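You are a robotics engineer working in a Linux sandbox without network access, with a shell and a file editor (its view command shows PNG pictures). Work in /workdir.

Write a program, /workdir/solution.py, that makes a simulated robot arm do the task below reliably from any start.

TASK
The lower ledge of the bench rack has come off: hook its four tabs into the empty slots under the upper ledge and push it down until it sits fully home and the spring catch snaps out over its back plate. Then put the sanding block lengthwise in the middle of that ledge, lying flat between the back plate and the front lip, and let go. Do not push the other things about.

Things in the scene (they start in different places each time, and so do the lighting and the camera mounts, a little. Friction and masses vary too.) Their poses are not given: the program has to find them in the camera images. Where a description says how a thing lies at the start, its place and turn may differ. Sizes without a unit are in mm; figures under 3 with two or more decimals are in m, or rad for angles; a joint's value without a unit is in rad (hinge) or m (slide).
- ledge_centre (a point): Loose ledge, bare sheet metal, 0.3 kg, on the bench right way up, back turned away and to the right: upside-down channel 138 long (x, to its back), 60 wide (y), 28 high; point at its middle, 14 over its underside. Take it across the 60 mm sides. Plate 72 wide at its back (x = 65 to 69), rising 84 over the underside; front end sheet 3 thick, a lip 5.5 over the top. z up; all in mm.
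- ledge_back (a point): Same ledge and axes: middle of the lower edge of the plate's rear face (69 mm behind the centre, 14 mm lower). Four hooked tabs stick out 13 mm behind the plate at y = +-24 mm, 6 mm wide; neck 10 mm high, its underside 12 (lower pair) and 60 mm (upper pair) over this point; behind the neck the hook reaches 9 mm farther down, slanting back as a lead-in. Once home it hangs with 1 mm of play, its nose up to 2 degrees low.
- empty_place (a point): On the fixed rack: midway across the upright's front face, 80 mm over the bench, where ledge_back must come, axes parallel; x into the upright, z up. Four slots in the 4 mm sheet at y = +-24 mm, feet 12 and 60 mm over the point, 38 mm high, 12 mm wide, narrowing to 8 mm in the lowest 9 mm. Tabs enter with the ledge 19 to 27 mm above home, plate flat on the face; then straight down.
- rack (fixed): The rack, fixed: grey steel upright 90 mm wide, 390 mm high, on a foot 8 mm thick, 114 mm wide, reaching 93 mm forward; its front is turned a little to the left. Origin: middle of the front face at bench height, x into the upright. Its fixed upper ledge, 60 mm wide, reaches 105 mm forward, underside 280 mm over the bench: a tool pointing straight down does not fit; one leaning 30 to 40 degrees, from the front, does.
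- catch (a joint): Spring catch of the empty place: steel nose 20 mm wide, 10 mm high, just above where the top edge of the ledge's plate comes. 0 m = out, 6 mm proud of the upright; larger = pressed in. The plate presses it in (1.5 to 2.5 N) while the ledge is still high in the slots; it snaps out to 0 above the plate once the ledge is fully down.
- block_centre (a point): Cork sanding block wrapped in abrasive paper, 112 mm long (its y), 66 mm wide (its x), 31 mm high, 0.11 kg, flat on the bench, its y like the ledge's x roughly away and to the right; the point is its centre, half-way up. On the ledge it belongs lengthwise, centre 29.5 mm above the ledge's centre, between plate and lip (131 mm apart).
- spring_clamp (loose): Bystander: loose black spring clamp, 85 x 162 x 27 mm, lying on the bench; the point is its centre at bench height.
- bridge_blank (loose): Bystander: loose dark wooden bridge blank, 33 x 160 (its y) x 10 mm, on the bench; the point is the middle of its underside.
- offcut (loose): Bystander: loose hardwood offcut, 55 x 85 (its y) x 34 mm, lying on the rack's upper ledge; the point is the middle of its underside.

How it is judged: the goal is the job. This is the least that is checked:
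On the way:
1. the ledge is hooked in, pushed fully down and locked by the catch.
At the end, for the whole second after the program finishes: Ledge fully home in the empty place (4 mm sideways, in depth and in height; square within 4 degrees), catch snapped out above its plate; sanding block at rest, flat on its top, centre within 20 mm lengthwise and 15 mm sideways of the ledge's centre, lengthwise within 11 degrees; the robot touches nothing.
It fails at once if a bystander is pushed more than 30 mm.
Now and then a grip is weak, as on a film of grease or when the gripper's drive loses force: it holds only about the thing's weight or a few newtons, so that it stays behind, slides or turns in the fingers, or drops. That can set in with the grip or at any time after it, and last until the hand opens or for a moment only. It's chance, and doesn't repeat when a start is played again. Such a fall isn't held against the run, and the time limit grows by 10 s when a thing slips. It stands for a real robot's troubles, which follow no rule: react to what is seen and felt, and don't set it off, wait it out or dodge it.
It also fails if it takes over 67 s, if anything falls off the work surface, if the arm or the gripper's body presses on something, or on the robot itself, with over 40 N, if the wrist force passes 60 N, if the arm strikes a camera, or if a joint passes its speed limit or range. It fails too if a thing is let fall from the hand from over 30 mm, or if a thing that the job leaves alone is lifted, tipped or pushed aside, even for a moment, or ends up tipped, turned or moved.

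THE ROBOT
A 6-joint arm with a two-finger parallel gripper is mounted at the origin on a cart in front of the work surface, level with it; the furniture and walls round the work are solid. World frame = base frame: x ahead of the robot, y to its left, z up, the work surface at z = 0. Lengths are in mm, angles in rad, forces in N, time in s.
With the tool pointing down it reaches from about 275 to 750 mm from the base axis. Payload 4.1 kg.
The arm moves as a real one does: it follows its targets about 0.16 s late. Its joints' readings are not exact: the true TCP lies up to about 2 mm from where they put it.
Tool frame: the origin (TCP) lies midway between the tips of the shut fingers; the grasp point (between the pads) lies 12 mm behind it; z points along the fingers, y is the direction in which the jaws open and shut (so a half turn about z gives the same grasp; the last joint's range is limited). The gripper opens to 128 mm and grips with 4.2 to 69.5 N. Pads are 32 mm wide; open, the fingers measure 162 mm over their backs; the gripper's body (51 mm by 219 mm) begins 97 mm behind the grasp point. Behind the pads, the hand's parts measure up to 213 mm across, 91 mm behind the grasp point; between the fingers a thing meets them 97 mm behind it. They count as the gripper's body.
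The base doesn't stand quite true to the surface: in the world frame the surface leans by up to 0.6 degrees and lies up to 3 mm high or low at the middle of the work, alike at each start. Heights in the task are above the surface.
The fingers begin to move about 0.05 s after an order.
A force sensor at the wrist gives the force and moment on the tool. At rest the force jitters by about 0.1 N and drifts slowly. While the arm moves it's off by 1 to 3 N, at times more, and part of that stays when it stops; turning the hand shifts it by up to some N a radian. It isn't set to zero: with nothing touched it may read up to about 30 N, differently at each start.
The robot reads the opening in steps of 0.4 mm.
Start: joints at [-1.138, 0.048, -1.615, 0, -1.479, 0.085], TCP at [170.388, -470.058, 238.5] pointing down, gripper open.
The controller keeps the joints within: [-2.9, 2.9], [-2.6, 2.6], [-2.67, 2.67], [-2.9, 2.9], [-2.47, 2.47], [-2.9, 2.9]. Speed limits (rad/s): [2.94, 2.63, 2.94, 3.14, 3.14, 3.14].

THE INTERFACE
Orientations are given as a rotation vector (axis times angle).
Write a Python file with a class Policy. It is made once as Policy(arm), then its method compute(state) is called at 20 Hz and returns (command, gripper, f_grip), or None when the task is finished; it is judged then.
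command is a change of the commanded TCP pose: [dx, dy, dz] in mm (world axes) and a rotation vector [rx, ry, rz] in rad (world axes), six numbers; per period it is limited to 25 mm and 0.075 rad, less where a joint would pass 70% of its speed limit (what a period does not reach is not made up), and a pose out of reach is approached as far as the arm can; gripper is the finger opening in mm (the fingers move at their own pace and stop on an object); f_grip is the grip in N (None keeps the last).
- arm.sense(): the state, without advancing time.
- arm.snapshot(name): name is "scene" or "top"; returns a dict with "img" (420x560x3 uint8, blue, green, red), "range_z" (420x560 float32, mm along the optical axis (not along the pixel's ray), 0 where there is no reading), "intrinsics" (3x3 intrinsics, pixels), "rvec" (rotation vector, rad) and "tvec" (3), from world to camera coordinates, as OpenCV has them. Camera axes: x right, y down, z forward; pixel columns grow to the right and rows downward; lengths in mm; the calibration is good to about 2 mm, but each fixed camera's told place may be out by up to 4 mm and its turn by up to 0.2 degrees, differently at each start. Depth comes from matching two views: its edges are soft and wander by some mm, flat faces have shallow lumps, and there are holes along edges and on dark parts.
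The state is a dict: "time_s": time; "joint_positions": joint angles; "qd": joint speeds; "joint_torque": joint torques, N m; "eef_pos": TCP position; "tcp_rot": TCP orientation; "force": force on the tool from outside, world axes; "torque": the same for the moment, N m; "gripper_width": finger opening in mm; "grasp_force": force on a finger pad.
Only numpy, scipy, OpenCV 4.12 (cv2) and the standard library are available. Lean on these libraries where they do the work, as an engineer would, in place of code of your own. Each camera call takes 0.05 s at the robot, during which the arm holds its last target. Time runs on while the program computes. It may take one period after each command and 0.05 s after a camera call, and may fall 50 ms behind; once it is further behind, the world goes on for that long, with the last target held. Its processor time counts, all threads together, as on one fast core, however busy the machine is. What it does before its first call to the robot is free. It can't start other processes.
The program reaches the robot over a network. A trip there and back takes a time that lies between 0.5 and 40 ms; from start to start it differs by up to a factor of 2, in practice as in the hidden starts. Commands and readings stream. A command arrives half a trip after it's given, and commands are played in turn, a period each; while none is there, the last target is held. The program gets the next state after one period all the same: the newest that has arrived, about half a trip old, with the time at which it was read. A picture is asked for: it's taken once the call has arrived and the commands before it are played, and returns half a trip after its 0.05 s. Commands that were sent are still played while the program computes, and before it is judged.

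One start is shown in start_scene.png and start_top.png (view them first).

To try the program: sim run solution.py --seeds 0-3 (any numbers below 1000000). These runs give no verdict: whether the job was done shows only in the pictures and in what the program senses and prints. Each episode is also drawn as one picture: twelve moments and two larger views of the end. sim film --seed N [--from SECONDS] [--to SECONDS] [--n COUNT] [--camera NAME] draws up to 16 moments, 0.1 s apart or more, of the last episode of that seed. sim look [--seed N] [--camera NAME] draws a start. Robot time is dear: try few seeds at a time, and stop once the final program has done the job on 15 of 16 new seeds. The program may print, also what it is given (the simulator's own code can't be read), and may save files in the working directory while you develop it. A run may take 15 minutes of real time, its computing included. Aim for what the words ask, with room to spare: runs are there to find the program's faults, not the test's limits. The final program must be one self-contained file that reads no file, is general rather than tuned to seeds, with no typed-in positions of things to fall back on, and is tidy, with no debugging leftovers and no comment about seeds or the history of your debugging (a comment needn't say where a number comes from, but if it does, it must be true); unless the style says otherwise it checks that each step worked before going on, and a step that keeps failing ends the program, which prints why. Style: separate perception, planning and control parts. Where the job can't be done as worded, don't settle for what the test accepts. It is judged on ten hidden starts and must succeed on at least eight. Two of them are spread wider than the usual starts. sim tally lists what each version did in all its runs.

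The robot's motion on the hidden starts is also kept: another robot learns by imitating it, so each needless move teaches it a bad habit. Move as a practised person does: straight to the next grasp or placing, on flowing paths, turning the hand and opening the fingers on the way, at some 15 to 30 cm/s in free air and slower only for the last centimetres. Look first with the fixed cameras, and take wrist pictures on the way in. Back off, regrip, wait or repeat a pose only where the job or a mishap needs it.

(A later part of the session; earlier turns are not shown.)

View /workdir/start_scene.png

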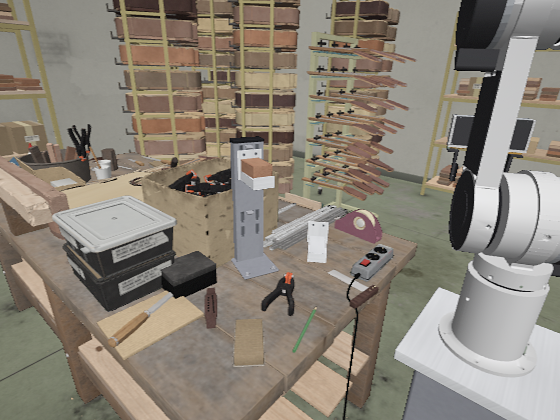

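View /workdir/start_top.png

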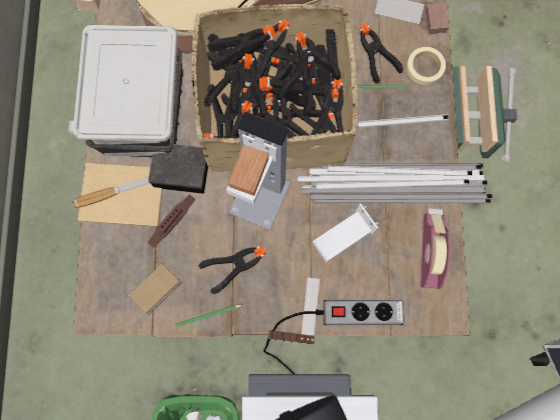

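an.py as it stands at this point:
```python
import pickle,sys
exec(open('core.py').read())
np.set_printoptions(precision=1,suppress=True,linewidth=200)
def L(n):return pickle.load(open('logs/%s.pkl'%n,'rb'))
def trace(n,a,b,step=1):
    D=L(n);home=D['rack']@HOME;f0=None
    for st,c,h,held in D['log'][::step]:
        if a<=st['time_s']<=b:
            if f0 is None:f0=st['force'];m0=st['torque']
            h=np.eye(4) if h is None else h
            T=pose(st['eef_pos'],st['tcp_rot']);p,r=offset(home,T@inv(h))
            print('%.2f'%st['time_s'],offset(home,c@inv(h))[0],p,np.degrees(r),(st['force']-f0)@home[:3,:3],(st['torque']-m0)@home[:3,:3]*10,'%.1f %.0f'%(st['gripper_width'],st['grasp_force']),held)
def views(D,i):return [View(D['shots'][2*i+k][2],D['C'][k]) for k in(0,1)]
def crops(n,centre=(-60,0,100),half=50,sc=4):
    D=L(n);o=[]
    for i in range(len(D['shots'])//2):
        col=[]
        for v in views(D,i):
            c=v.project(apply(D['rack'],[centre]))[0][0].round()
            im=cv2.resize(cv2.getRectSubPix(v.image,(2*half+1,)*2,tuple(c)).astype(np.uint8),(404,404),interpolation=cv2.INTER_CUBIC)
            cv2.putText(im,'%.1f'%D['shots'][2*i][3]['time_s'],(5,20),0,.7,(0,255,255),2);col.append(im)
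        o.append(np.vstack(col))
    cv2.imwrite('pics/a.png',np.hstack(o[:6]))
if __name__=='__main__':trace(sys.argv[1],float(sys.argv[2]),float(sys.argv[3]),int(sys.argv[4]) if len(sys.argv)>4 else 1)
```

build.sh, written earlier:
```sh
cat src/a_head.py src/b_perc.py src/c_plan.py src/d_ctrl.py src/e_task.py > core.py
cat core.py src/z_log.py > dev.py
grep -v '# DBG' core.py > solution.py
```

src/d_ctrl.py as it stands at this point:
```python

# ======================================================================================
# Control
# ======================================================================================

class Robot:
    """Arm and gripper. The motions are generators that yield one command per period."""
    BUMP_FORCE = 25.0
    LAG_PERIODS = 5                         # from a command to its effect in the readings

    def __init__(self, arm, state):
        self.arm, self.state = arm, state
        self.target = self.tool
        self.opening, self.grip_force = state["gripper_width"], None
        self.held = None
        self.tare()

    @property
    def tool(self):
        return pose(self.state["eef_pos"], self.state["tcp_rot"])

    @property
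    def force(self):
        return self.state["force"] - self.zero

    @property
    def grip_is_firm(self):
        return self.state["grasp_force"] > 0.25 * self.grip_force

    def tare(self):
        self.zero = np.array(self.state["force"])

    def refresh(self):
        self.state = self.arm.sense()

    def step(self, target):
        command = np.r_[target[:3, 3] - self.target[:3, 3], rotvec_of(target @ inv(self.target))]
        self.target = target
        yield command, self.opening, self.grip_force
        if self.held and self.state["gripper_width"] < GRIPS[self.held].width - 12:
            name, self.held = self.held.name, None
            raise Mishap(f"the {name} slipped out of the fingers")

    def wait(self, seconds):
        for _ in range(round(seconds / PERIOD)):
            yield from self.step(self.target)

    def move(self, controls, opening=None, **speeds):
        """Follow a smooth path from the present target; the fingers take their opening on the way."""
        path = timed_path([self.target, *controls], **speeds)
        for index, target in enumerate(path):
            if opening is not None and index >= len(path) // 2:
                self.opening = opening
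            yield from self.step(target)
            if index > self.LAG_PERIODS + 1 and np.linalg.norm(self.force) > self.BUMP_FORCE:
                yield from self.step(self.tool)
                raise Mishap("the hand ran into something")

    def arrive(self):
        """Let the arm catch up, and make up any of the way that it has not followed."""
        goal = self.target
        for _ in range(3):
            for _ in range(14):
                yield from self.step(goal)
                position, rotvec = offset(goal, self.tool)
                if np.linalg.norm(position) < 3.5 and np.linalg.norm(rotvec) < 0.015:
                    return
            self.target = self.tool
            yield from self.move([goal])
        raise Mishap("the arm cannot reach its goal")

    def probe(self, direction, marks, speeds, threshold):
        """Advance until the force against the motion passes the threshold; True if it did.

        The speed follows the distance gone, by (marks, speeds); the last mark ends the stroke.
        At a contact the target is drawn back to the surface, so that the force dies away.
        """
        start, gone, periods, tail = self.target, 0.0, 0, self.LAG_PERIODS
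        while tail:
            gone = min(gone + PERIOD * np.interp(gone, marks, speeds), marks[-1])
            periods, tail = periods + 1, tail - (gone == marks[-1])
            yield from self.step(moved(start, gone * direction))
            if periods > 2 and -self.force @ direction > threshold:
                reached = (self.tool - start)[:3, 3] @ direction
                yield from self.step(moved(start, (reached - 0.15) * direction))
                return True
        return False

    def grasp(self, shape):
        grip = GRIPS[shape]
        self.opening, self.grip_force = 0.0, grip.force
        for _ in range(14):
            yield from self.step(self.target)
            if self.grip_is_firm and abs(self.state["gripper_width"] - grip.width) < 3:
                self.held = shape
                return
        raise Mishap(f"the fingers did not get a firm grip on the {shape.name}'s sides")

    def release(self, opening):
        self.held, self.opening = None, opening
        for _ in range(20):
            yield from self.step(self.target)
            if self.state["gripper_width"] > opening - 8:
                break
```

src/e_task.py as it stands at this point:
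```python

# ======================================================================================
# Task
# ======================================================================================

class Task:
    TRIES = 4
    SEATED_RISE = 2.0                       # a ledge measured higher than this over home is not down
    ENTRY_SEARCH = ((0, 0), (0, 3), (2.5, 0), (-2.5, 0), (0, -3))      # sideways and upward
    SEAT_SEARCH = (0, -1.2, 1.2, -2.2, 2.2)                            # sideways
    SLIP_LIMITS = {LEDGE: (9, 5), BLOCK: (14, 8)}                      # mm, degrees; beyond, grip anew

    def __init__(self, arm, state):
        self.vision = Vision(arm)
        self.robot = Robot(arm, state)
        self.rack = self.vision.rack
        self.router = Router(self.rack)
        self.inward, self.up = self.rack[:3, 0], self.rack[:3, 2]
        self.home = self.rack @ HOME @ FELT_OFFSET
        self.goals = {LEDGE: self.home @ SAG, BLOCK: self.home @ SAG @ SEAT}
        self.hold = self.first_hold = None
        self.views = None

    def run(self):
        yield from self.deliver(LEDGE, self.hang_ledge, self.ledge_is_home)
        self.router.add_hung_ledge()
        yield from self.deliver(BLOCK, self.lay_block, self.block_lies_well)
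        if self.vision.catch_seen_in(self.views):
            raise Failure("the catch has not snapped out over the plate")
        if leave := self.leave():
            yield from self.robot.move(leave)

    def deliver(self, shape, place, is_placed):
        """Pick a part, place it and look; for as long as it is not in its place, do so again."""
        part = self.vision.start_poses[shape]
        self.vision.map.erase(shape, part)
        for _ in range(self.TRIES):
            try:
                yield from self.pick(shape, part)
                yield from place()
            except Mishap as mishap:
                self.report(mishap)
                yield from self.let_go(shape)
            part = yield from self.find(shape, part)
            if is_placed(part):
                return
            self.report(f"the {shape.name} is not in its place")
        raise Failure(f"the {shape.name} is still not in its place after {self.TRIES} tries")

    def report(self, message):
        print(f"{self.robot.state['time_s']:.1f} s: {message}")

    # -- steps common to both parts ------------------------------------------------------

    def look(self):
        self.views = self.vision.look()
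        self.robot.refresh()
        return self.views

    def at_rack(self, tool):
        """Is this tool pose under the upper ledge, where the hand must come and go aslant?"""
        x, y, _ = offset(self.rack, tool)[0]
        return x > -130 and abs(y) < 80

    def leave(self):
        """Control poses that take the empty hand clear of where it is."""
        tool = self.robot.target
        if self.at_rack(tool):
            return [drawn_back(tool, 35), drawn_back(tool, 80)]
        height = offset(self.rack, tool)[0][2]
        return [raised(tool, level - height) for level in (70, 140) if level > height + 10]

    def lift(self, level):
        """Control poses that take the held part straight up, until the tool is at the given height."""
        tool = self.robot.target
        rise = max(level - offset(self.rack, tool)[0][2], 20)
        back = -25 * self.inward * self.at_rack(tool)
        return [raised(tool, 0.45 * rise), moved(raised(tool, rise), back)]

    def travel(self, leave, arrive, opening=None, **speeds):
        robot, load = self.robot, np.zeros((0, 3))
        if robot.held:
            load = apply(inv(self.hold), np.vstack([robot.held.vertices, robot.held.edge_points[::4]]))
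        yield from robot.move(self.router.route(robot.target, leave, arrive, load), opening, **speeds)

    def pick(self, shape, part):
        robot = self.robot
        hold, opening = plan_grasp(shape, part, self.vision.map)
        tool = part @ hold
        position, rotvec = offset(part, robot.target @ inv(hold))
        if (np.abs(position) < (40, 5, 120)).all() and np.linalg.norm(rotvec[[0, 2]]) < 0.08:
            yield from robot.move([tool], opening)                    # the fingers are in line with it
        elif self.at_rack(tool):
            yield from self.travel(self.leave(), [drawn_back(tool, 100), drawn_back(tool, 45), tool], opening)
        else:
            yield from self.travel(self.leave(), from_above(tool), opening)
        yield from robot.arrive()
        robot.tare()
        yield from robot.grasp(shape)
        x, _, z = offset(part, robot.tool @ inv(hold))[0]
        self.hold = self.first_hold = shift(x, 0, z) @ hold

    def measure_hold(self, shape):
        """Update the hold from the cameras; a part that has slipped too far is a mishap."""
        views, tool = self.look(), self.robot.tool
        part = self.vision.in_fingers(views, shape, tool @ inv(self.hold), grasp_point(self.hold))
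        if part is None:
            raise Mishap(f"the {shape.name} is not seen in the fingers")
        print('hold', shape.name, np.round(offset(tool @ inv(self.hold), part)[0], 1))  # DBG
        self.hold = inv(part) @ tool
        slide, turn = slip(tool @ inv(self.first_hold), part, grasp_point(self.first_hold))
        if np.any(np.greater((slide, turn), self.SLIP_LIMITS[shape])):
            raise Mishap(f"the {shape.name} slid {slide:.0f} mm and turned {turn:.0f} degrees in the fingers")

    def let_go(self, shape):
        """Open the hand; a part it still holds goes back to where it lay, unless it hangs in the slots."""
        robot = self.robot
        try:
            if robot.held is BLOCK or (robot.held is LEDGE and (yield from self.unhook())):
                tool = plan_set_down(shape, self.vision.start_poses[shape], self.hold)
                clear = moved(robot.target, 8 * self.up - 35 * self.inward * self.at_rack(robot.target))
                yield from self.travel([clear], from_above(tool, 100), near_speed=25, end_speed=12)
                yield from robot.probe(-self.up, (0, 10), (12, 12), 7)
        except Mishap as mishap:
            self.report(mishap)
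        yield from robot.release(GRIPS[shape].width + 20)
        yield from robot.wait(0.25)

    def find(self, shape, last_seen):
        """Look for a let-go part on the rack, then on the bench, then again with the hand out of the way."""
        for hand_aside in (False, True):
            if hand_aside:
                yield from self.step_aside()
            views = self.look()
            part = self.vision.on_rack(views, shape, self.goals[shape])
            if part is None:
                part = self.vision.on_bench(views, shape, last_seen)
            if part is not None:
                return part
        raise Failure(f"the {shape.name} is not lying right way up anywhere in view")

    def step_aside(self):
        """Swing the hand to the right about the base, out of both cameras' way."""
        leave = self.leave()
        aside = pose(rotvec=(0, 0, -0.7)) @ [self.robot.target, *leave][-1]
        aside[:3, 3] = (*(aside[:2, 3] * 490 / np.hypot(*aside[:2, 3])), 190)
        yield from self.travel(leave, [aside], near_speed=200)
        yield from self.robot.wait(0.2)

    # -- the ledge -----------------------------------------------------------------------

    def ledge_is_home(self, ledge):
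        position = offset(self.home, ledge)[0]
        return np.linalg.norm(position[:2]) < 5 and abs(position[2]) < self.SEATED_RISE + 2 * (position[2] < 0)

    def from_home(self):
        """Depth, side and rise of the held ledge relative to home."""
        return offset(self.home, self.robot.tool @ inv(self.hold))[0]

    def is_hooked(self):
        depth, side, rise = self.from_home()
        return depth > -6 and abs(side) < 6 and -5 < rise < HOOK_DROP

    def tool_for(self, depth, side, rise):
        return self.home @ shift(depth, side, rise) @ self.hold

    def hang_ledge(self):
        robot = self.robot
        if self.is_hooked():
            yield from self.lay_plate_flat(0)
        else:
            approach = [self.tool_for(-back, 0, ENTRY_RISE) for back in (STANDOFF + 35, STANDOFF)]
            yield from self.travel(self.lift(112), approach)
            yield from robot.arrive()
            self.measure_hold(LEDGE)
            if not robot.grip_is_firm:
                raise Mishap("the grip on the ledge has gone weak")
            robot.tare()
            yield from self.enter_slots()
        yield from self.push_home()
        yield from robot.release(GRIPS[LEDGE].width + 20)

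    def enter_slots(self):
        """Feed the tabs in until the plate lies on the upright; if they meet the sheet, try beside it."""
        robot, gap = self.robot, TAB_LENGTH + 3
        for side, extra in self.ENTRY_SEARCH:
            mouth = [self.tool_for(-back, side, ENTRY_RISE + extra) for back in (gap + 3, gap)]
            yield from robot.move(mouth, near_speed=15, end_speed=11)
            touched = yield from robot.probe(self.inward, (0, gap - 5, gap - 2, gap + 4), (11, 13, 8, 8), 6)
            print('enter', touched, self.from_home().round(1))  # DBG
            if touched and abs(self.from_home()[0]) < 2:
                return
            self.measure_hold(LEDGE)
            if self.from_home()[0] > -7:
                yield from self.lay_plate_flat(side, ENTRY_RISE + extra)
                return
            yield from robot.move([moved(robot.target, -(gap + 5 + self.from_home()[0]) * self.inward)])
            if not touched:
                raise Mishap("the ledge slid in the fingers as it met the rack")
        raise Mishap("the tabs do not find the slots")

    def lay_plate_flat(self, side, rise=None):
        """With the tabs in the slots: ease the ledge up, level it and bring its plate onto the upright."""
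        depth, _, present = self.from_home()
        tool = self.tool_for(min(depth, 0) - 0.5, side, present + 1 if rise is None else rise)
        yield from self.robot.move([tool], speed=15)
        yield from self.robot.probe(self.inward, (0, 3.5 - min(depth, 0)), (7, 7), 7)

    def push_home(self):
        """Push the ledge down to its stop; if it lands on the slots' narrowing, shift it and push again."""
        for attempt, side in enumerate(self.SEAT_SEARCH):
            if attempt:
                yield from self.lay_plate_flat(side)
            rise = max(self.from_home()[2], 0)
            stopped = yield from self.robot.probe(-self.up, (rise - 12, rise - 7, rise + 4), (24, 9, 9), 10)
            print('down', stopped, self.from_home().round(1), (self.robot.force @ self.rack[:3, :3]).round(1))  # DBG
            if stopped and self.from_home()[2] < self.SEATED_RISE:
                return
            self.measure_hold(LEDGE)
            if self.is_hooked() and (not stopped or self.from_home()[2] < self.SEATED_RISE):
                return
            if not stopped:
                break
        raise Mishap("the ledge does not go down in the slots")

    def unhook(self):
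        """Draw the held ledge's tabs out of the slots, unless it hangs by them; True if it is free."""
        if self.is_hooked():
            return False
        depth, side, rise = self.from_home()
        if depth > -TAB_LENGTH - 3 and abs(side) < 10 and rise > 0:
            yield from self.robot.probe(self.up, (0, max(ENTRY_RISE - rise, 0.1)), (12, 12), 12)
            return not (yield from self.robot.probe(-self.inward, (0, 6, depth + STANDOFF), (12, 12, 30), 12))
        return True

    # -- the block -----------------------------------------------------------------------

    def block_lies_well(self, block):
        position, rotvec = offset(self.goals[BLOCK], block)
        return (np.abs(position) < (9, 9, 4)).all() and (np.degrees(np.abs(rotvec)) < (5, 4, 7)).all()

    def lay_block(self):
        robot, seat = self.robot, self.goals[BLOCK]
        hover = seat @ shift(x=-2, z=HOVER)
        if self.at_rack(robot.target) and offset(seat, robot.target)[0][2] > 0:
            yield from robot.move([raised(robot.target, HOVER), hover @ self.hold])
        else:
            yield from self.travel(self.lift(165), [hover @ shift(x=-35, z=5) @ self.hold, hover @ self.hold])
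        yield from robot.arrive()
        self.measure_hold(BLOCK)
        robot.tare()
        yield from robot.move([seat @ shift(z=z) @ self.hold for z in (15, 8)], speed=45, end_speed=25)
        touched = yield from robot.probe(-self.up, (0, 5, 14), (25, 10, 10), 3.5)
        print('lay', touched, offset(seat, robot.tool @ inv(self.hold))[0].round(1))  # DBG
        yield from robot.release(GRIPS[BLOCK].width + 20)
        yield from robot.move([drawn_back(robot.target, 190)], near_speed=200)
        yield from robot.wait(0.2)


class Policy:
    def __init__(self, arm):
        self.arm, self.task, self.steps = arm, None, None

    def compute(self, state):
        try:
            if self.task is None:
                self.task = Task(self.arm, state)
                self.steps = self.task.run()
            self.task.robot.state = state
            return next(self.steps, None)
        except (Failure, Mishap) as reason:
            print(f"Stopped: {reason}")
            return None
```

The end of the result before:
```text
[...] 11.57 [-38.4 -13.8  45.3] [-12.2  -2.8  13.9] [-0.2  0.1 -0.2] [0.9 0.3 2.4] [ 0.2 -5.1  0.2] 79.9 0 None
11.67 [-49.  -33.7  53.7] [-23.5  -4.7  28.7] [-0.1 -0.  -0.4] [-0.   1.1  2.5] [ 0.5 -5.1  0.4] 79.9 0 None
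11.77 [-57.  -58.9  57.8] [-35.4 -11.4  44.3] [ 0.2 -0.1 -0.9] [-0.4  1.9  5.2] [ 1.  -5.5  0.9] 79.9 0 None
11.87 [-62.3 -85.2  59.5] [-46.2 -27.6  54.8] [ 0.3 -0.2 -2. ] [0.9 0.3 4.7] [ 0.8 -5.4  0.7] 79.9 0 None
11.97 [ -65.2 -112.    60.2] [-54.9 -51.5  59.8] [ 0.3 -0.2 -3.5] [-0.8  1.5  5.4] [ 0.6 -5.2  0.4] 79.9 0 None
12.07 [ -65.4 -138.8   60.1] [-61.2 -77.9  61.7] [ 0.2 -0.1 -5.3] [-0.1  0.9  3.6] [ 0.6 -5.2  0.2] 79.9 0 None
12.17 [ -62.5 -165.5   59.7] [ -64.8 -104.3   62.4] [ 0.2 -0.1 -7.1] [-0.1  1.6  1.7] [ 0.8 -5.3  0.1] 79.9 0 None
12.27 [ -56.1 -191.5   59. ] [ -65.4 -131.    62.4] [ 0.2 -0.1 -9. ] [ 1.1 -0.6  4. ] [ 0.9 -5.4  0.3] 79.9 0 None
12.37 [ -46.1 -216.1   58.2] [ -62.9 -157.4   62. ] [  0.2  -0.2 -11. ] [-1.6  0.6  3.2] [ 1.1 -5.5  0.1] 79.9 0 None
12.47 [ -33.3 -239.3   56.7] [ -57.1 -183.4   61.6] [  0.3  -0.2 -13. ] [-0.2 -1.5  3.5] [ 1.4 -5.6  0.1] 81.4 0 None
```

```bash
cd /workdir; cat >> an.py <<'E'
def descent(n):
    D=L(n);home=D['rack']@HOME@FELT_OFFSET;o=[];z=None;marks=[18,12,8,5,2,0]
    for st,c,h,held in D['log']:
        if held!='ledge':continue
        p=offset(home,pose(st['eef_pos'],st['tcp_rot'])@inv(h))[0]
        if p[0]<-9 :z=st
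        if marks and z is not None and p[0]>-5 and abs(p[1])<5 and p[2]<marks[0]:
            marks.pop(0);f=(st['force']-z['force'])@home[:3,:3];m=(st['torque']-z['torque'])@home[:3,:3]
            o.append('y%.1f F%.0f,%.0f,%.0f L%.2f Y%.0f|'%(p[1],*f,(m[1]+.172*f[2])/-f[0],1000*(m[2]-.172*f[1])/-f[0]))
    print(n,*o)
E
python3 -c "
from an import *
for n in 'cd8c 9c8d fe52 eeda'.split():descent(n)"
```

```text
cd8c y0.8 F-6,0,2 L0.19 Y-8| y0.8 F-6,0,1 L0.18 Y4| y0.8 F-6,-1,1 L0.15 Y17| y0.8 F-5,-0,-1 L0.16 Y23| y0.3 F-6,-0,1 L0.18 Y25|
9c8d y0.8 F-6,-0,1 L0.18 Y-17| y0.7 F-4,0,1 L0.16 Y-22| y0.1 F-4,1,0 L0.16 Y-35| y-0.0 F-4,1,-1 L0.15 Y-42| y0.1 F-7,0,2 L0.19 Y-42|
fe52 y0.9 F-6,0,1 L0.16 Y17| y0.5 F-4,-0,-0 L0.13 Y30| y-0.0 F-5,-1,1 L0.15 Y37| y0.1 F-5,-0,-0 L0.17 Y37| y-0.2 F-6,-1,2 L0.19 Y39|
eeda y0.8 F-6,-0,1 L0.18 Y31| y0.5 F-5,0,1 L0.15 Y17| y-0.0 F-5,-0,1 L0.15 Y15| y0.1 F-5,0,0 L0.17 Y16| y-0.3 F-2,-0,-3 L0.12 Y25| y0.1 F-11,-2,6 L0.19 Y31|
```

```bash
cd /workdir; sed -i 's/(reached - 0.15) \* direction/(reached - 0.4) * direction/' src/d_ctrl.py; sed -i 's/(24, 9, 9), 10)/(24, 8, 8), 10)/' src/e_task.py; sh build.sh
cat > src/faults.py <<'E'

def since(s, st, name):
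    r = s.task.robot
    if r.held and r.held.name == name: s.flag.setdefault(name, st['time_s'])
    return st['time_s'] - s.flag.get(name, 1e9)
def drop(name, t0, dur=.35):
    def f(s, st, r):
        return (r[0], 76., r[2]) if t0 <= since(s, st, name) < t0 + dur else r
    return f
def weak(name, t0, t1):
    def f(s, st, r):
        return (r[0], r[1], 4.2) if t0 <= since(s, st, name) < t1 else r
    return f
def both(*fs):
    def f(s, st, r):
        for g in fs: r = g(s, st, r)
        return r
    return f
def offcentre(x):
    g = GRIPS[LEDGE]; GRIPS[LEDGE] = g._replace(x=x)
    def f(s, st, r):
        if since(s, st, 'ledge') > 0: GRIPS[LEDGE] = g
        return r
    return f
def misaim(y, z=0):
    def f(s, st, r):
        if 'aim' not in s.flag: s.flag['aim'] = 1; s.task.home = s.task.home @ shift(0, y, z)
        return r
    return f
E
cat > ft.sh <<'E'
(cat dev.py src/faults.py; echo "FAULT = $2") > fault.py; echo "=== $2"; sim run fault.py --seeds $1 | grep -v "printed:\|^[0-9]* run"
E
sh ft.sh 10 "both(drop('ledge',0.05,.8),drop('block',1.3))"; sh ft.sh 11 "both(drop('ledge',1.1),drop('block',2.0))"; sh ft.sh 12 "both(offcentre(-85),weak('ledge',.8,1.2))"; sh ft.sh 13 "misaim(1.7)"
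```

```text
=== both(drop('ledge',0.05,.8),drop('block',1.3))
seed 10: stopped at 21.85 s: the force at the wrist passed 60 N (21.85 s, 0.74 s of it while the program computed)
  peaks (forces smoothed over 0.04 s; joint_speed as a share of its limit): {'wrist_N': 63.86, 'joint_speed': 0.39}
    4.8 s: the ledge slipped out of the fingers
    onrack ledge (112, 459) [  2.3  -7.9 -13.4] [-0.   3.5  0.1]
    search ledge (532, 16) [ 565.784 -113.068   -0.897] [-0.017  0.009 -0.779]
    5.6 s: the ledge is not in its place
    locate ledge (316, 11) [0.358 3.192 0.61 ] [0.    0.002 0.   ]
    hold ledge [0.9 3.  0.5]
    enter True [ 0.4  0.1 22.9]
    down True [ 0.2  0.2 -0.7] [-20.3  -3.1  17. ]
    onrack ledge (306, 7) [ 0.1  0.2 -1. ] [-0.1  0.8  0. ]
    locate block (49, 45) [  5.928   2.776 -35.106] [-0.     0.538  0.   ]
    18.7 s: the block is not seen in the fingers
    18.9 s: the block slipped out of the fingers
    onrack block (80, 59) [-23.5  -0.1  -1.5] [15.7 30.3  8.6]
    search block (225, 38) [428.398 323.425 -31.182] [ 0.006 -0.018 -1.261]
    19.8 s: the block is not in its place
    grasp [-27.4 -27.4 -26.6 -26.6 -27.5 -27.5 -26.7 -26.6 -21.4 -21.4 -20.6 -20.6
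     -21.5 -21.5 -20.7 -20.6]
seed 10 drawn, picture: /workdir/pics/film_29_10.png
=== both(drop('ledge',1.1),drop('block',2.0))
seed 11: ran (22.32 s, 0.61 s of it while the program computed)
  peaks (forces smoothed over 0.04 s; joint_speed as a share of its limit): {'wrist_N': 35.76, 'joint_speed': 0.37}
    5.1 s: the ledge slipped out of the fingers
    onrack ledge (78, 367) [ 0.8 -2.5  2. ] [ 0.   1.5 -0.1]
    search ledge (586, 52) [ 5.01004e+02 -5.41210e+01 -1.54000e-01] [-0.033  0.028 -0.866]
    5.7 s: the ledge is not in its place
    locate ledge (317, 11) [-0.57   0.271 -0.071] [ 0.001 -0.004 -0.001]
    hold ledge [-0.5  0.6 -0.3]
    enter True [ 0.5  0.  22.8]
    down True [ 0.3  0.2 -1.2] [-19.9  -0.3  16.1]
    onrack ledge (281, 7) [ 1.3 -0.2  0.8] [ 0.  -0.4 -0.1]
    locate block (249, 12) [-1.903  0.148  1.87 ] [ 0.   -0.04  0.  ]
    hold block [-2.2  0.5  1.7]
    lay True [ 2.3  1.4 11.4]
    onrack block (392, 35) [-2.9  0.1 -1. ] [0.5 1.2 1.2]
    catch 169.95555 164.73334
    log bad5 [array([ 547., -216.]), array([452., 286.])]
seed 11 drawn, picture: /workdir/pics/film_30_11.png
=== both(offcentre(-85),weak('ledge',.8,1.2))
seed 12: stopped at 7.99 s: the force at the wrist passed 60 N (7.99 s, 0.67 s of it while the program computed)
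  peaks (forces smoothed over 0.04 s; joint_speed as a share of its limit): {'wrist_N': 62.53, 'joint_speed': 0.4}
    locate ledge (123, 25) [-62.913   1.088 105.513] [ 0.    -1.405 -0.   ]
    hold ledge [-64.7   1.   96.2]
    5.6 s: the ledge slid 22 mm and turned 80 degrees in the fingers
seed 12 drawn, picture: /workdir/pics/film_31_12.png
=== misaim(1.7)
seed 13: stopped at 64.27 s: the program stopped with an error, or used up its computing time (64.27 s, 0.47 s of it while the program computed)
  peaks (forces smoothed over 0.04 s; joint_speed as a share of its limit): {'wrist_N': 15.32, 'joint_speed': 0.37}
    Traceback (most recent call last):
      File "/workdir/fault.py", line 1030, in compute
        pickle.dump(dict(log=s.log, shots=s.A.shots, rack=t and t.rack, C=t and t.vision.corrections), open('logs/%s.pkl' % name, 'wb'))
        ~~~~~~~~~~~^^^^^^^^^^^^^^^^^^^^^^^^^^^^^^^^^^^^^^^^^^^^^^^^^^^^^^^^^^^^^^^^^^^^^^^^^^^^^^^^^^^^^^^^^^^^^^^^^^^^^^^^^^^^^^^^^^^^^
    OSError: [Errno 27] File too large
    locate ledge (332, 16) [-0.889  3.586  0.822] [-0.    -0.006 -0.   ]
    hold ledge [-0.4  3.6  0.2]
    enter True [-10.9  -0.9  22.7]
    locate ledge (316, 20) [-0.084  0.032  2.626] [-0.001 -0.032  0.001]
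    hold ledge [1.1 0.2 0.8]
    enter True [-9.8 -1.1 25.5]
    locate ledge (317, 11) [-0.084 -0.012  0.691] [-0.    -0.012  0.   ]
    hold ledge [ 0.4 -0.  -0.3]
    enter True [-11.7   1.8  23. ]
    locate ledge (310, 12) [-0.954  0.013  2.276] [-0.    -0.032 -0.   ]
    hold ledge [-1.1  0.1  0.4]
    enter True [-8.6 -3.6 22.5]
    locate ledge (332, 14) [-0.773 -0.179  2.096] [-0.    -0.034 -0.   ]
    hold ledge [ 0.9 -0.   0.4]
    enter True [-9.7 -1.  19.9]
    locate ledge (314, 23) [-0.466 -0.063  0.516] [-0.    -0.014  0.001]
    hold ledge [-1.1 -0.1 -0.4]
    13.2 s: the tabs do not find the slots
    onrack ledge (120, 448) [-1.1  3.6 -6.3] [-0.   8.7  0. ]
    search ledge (465, 6) [ 5.51585e+02 -2.05822e+02  3.73000e-01] [ 0.025 -0.012 -1.089]
    18.8 s: the ledge is not in its place
    locate ledge (334, 16) [0.517 3.155 0.256] [-0.001 -0.005 -0.001]
    hold ledge [ 0.8  3.5 -0. ]
    enter True [-10.9  -0.9  22.6]
    locate ledge (306, 21) [1.029 0.084 2.548] [-0.001 -0.044 -0.001]
    hold ledge [1.1 0.  2.4]
    enter True [-11.9  -1.1  25.2]
    locate ledge (319, 12) [-0.903  0.054  0.087] [-0.001  0.024 -0.001]
    hold ledge [-0.2  0.1  1.5]
    enter True [-13.8   1.4  22.6]
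    locate ledge (296, 22) [-1.781  0.028 -1.072] [-0.001  0.005 -0.   ]
    hold ledge [-1.1  0.  -1.2]
    enter True [-10.9  -3.5  22.6]
    locate ledge (325, 15) [-0.248 -0.1    0.386] [-0.001 -0.015 -0.   ]
    hold ledge [-0.3 -0.1 -0.5]
    enter True [-13.   -1.3  19.5]
    locate ledge (314, 14) [0.165 0.022 0.342] [-0.001  0.006  0.   ]
    hold ledge [0.2 0.  0.7]
    30.1 s: the tabs do not find the slots
    onrack ledge (122, 456) [-0.8  3.9 -5.3] [-0.   8.2  0.1]
    search ledge (458, 14) [ 550.878 -206.214    0.865] [ 4.000e-03  1.000e-03 -1.092e+00]
    35.4 s: the ledge is not in its place
    locate ledge (332, 21) [0.505 3.177 0.366] [ 0.    -0.01  -0.001]
    hold ledge [ 0.5  3.5 -0. ]
    enter True [-10.9  -0.9  22.7]
    locate ledge (308, 17) [-0.957  0.34   2.585] [-0.    -0.036 -0.001]
    hold ledge [-0.4  0.3  2.4]
    enter True [-12.5  -1.2  25.2]
    locate ledge (320, 15) [ 0.355  0.02  -0.775] [-0.001  0.022 -0.   ]
    hold ledge [0.8 0.  0.4]
    enter True [-13.5   1.3  22.4]
    locate ledge (309, 16) [-0.581 -0.335 -0.117] [-0.    -0.01  -0.001]
    hold ledge [-0.5 -0.3 -0.9]
    enter True [-10.5  -3.5  22.4]
    locate ledge (311, 20) [-0.722 -0.006  1.025] [-0.001 -0.014 -0.   ]
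    hold ledge [0.6 0.1 0.1]
    enter True [-11.5  -1.   20.1]
    locate ledge (314, 19) [ 0.379 -0.03  -0.689] [-0.     0.002  0.   ]
    hold ledge [ 0.3 -0.1 -0.7]
    46.8 s: the tabs do not find the slots
    onrack ledge (126, 458) [-1.7  4.3 -6.4] [-0.   8.9  0. ]
    search ledge (427, 13) [ 5.51582e+02 -2.05547e+02  1.37000e-01] [ 0.024 -0.014 -1.091]
    52.2 s: the ledge is not in its place
    locate ledge (329, 17) [-0.138  3.18   0.252] [-0.001  0.001 -0.001]
    hold ledge [0.5 3.4 0.2]
    enter True [-11.   -0.9  22.6]
    locate ledge (313, 13) [-0.3    0.208  3.129] [-0.    -0.046 -0.001]
    hold ledge [0.2 0.2 3. ]
    enter True [-12.6  -1.3  25.1]
    locate ledge (317, 8) [ 0.364 -0.003 -0.628] [-0.001  0.021 -0.   ]
    hold ledge [ 0.7 -0.   0.4]
    enter True [-13.8   1.2  22.4]
    locate ledge (312, 16) [-1.481  0.003 -0.889] [-0.001  0.006 -0.   ]
    hold ledge [-1.7  0.  -0.6]
    enter True [-11.5  -3.5  22.6]
    locate ledge (311, 25) [ 0.057 -0.128  0.098] [-0.001 -0.008  0.   ]
    hold ledge [-0.3 -0.1 -0.5]
    enter True [-13.4  -1.6  19.4]
    locate ledge (315, 20) [ 0.829 -0.075  0.436] [-0.001  0.005  0.   ]
    hold ledge [ 0.5 -0.   0.7]
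    63.2 s: the tabs do not find the slots
seed 13 drawn, picture: /workdir/pics/film_32_13.png
```

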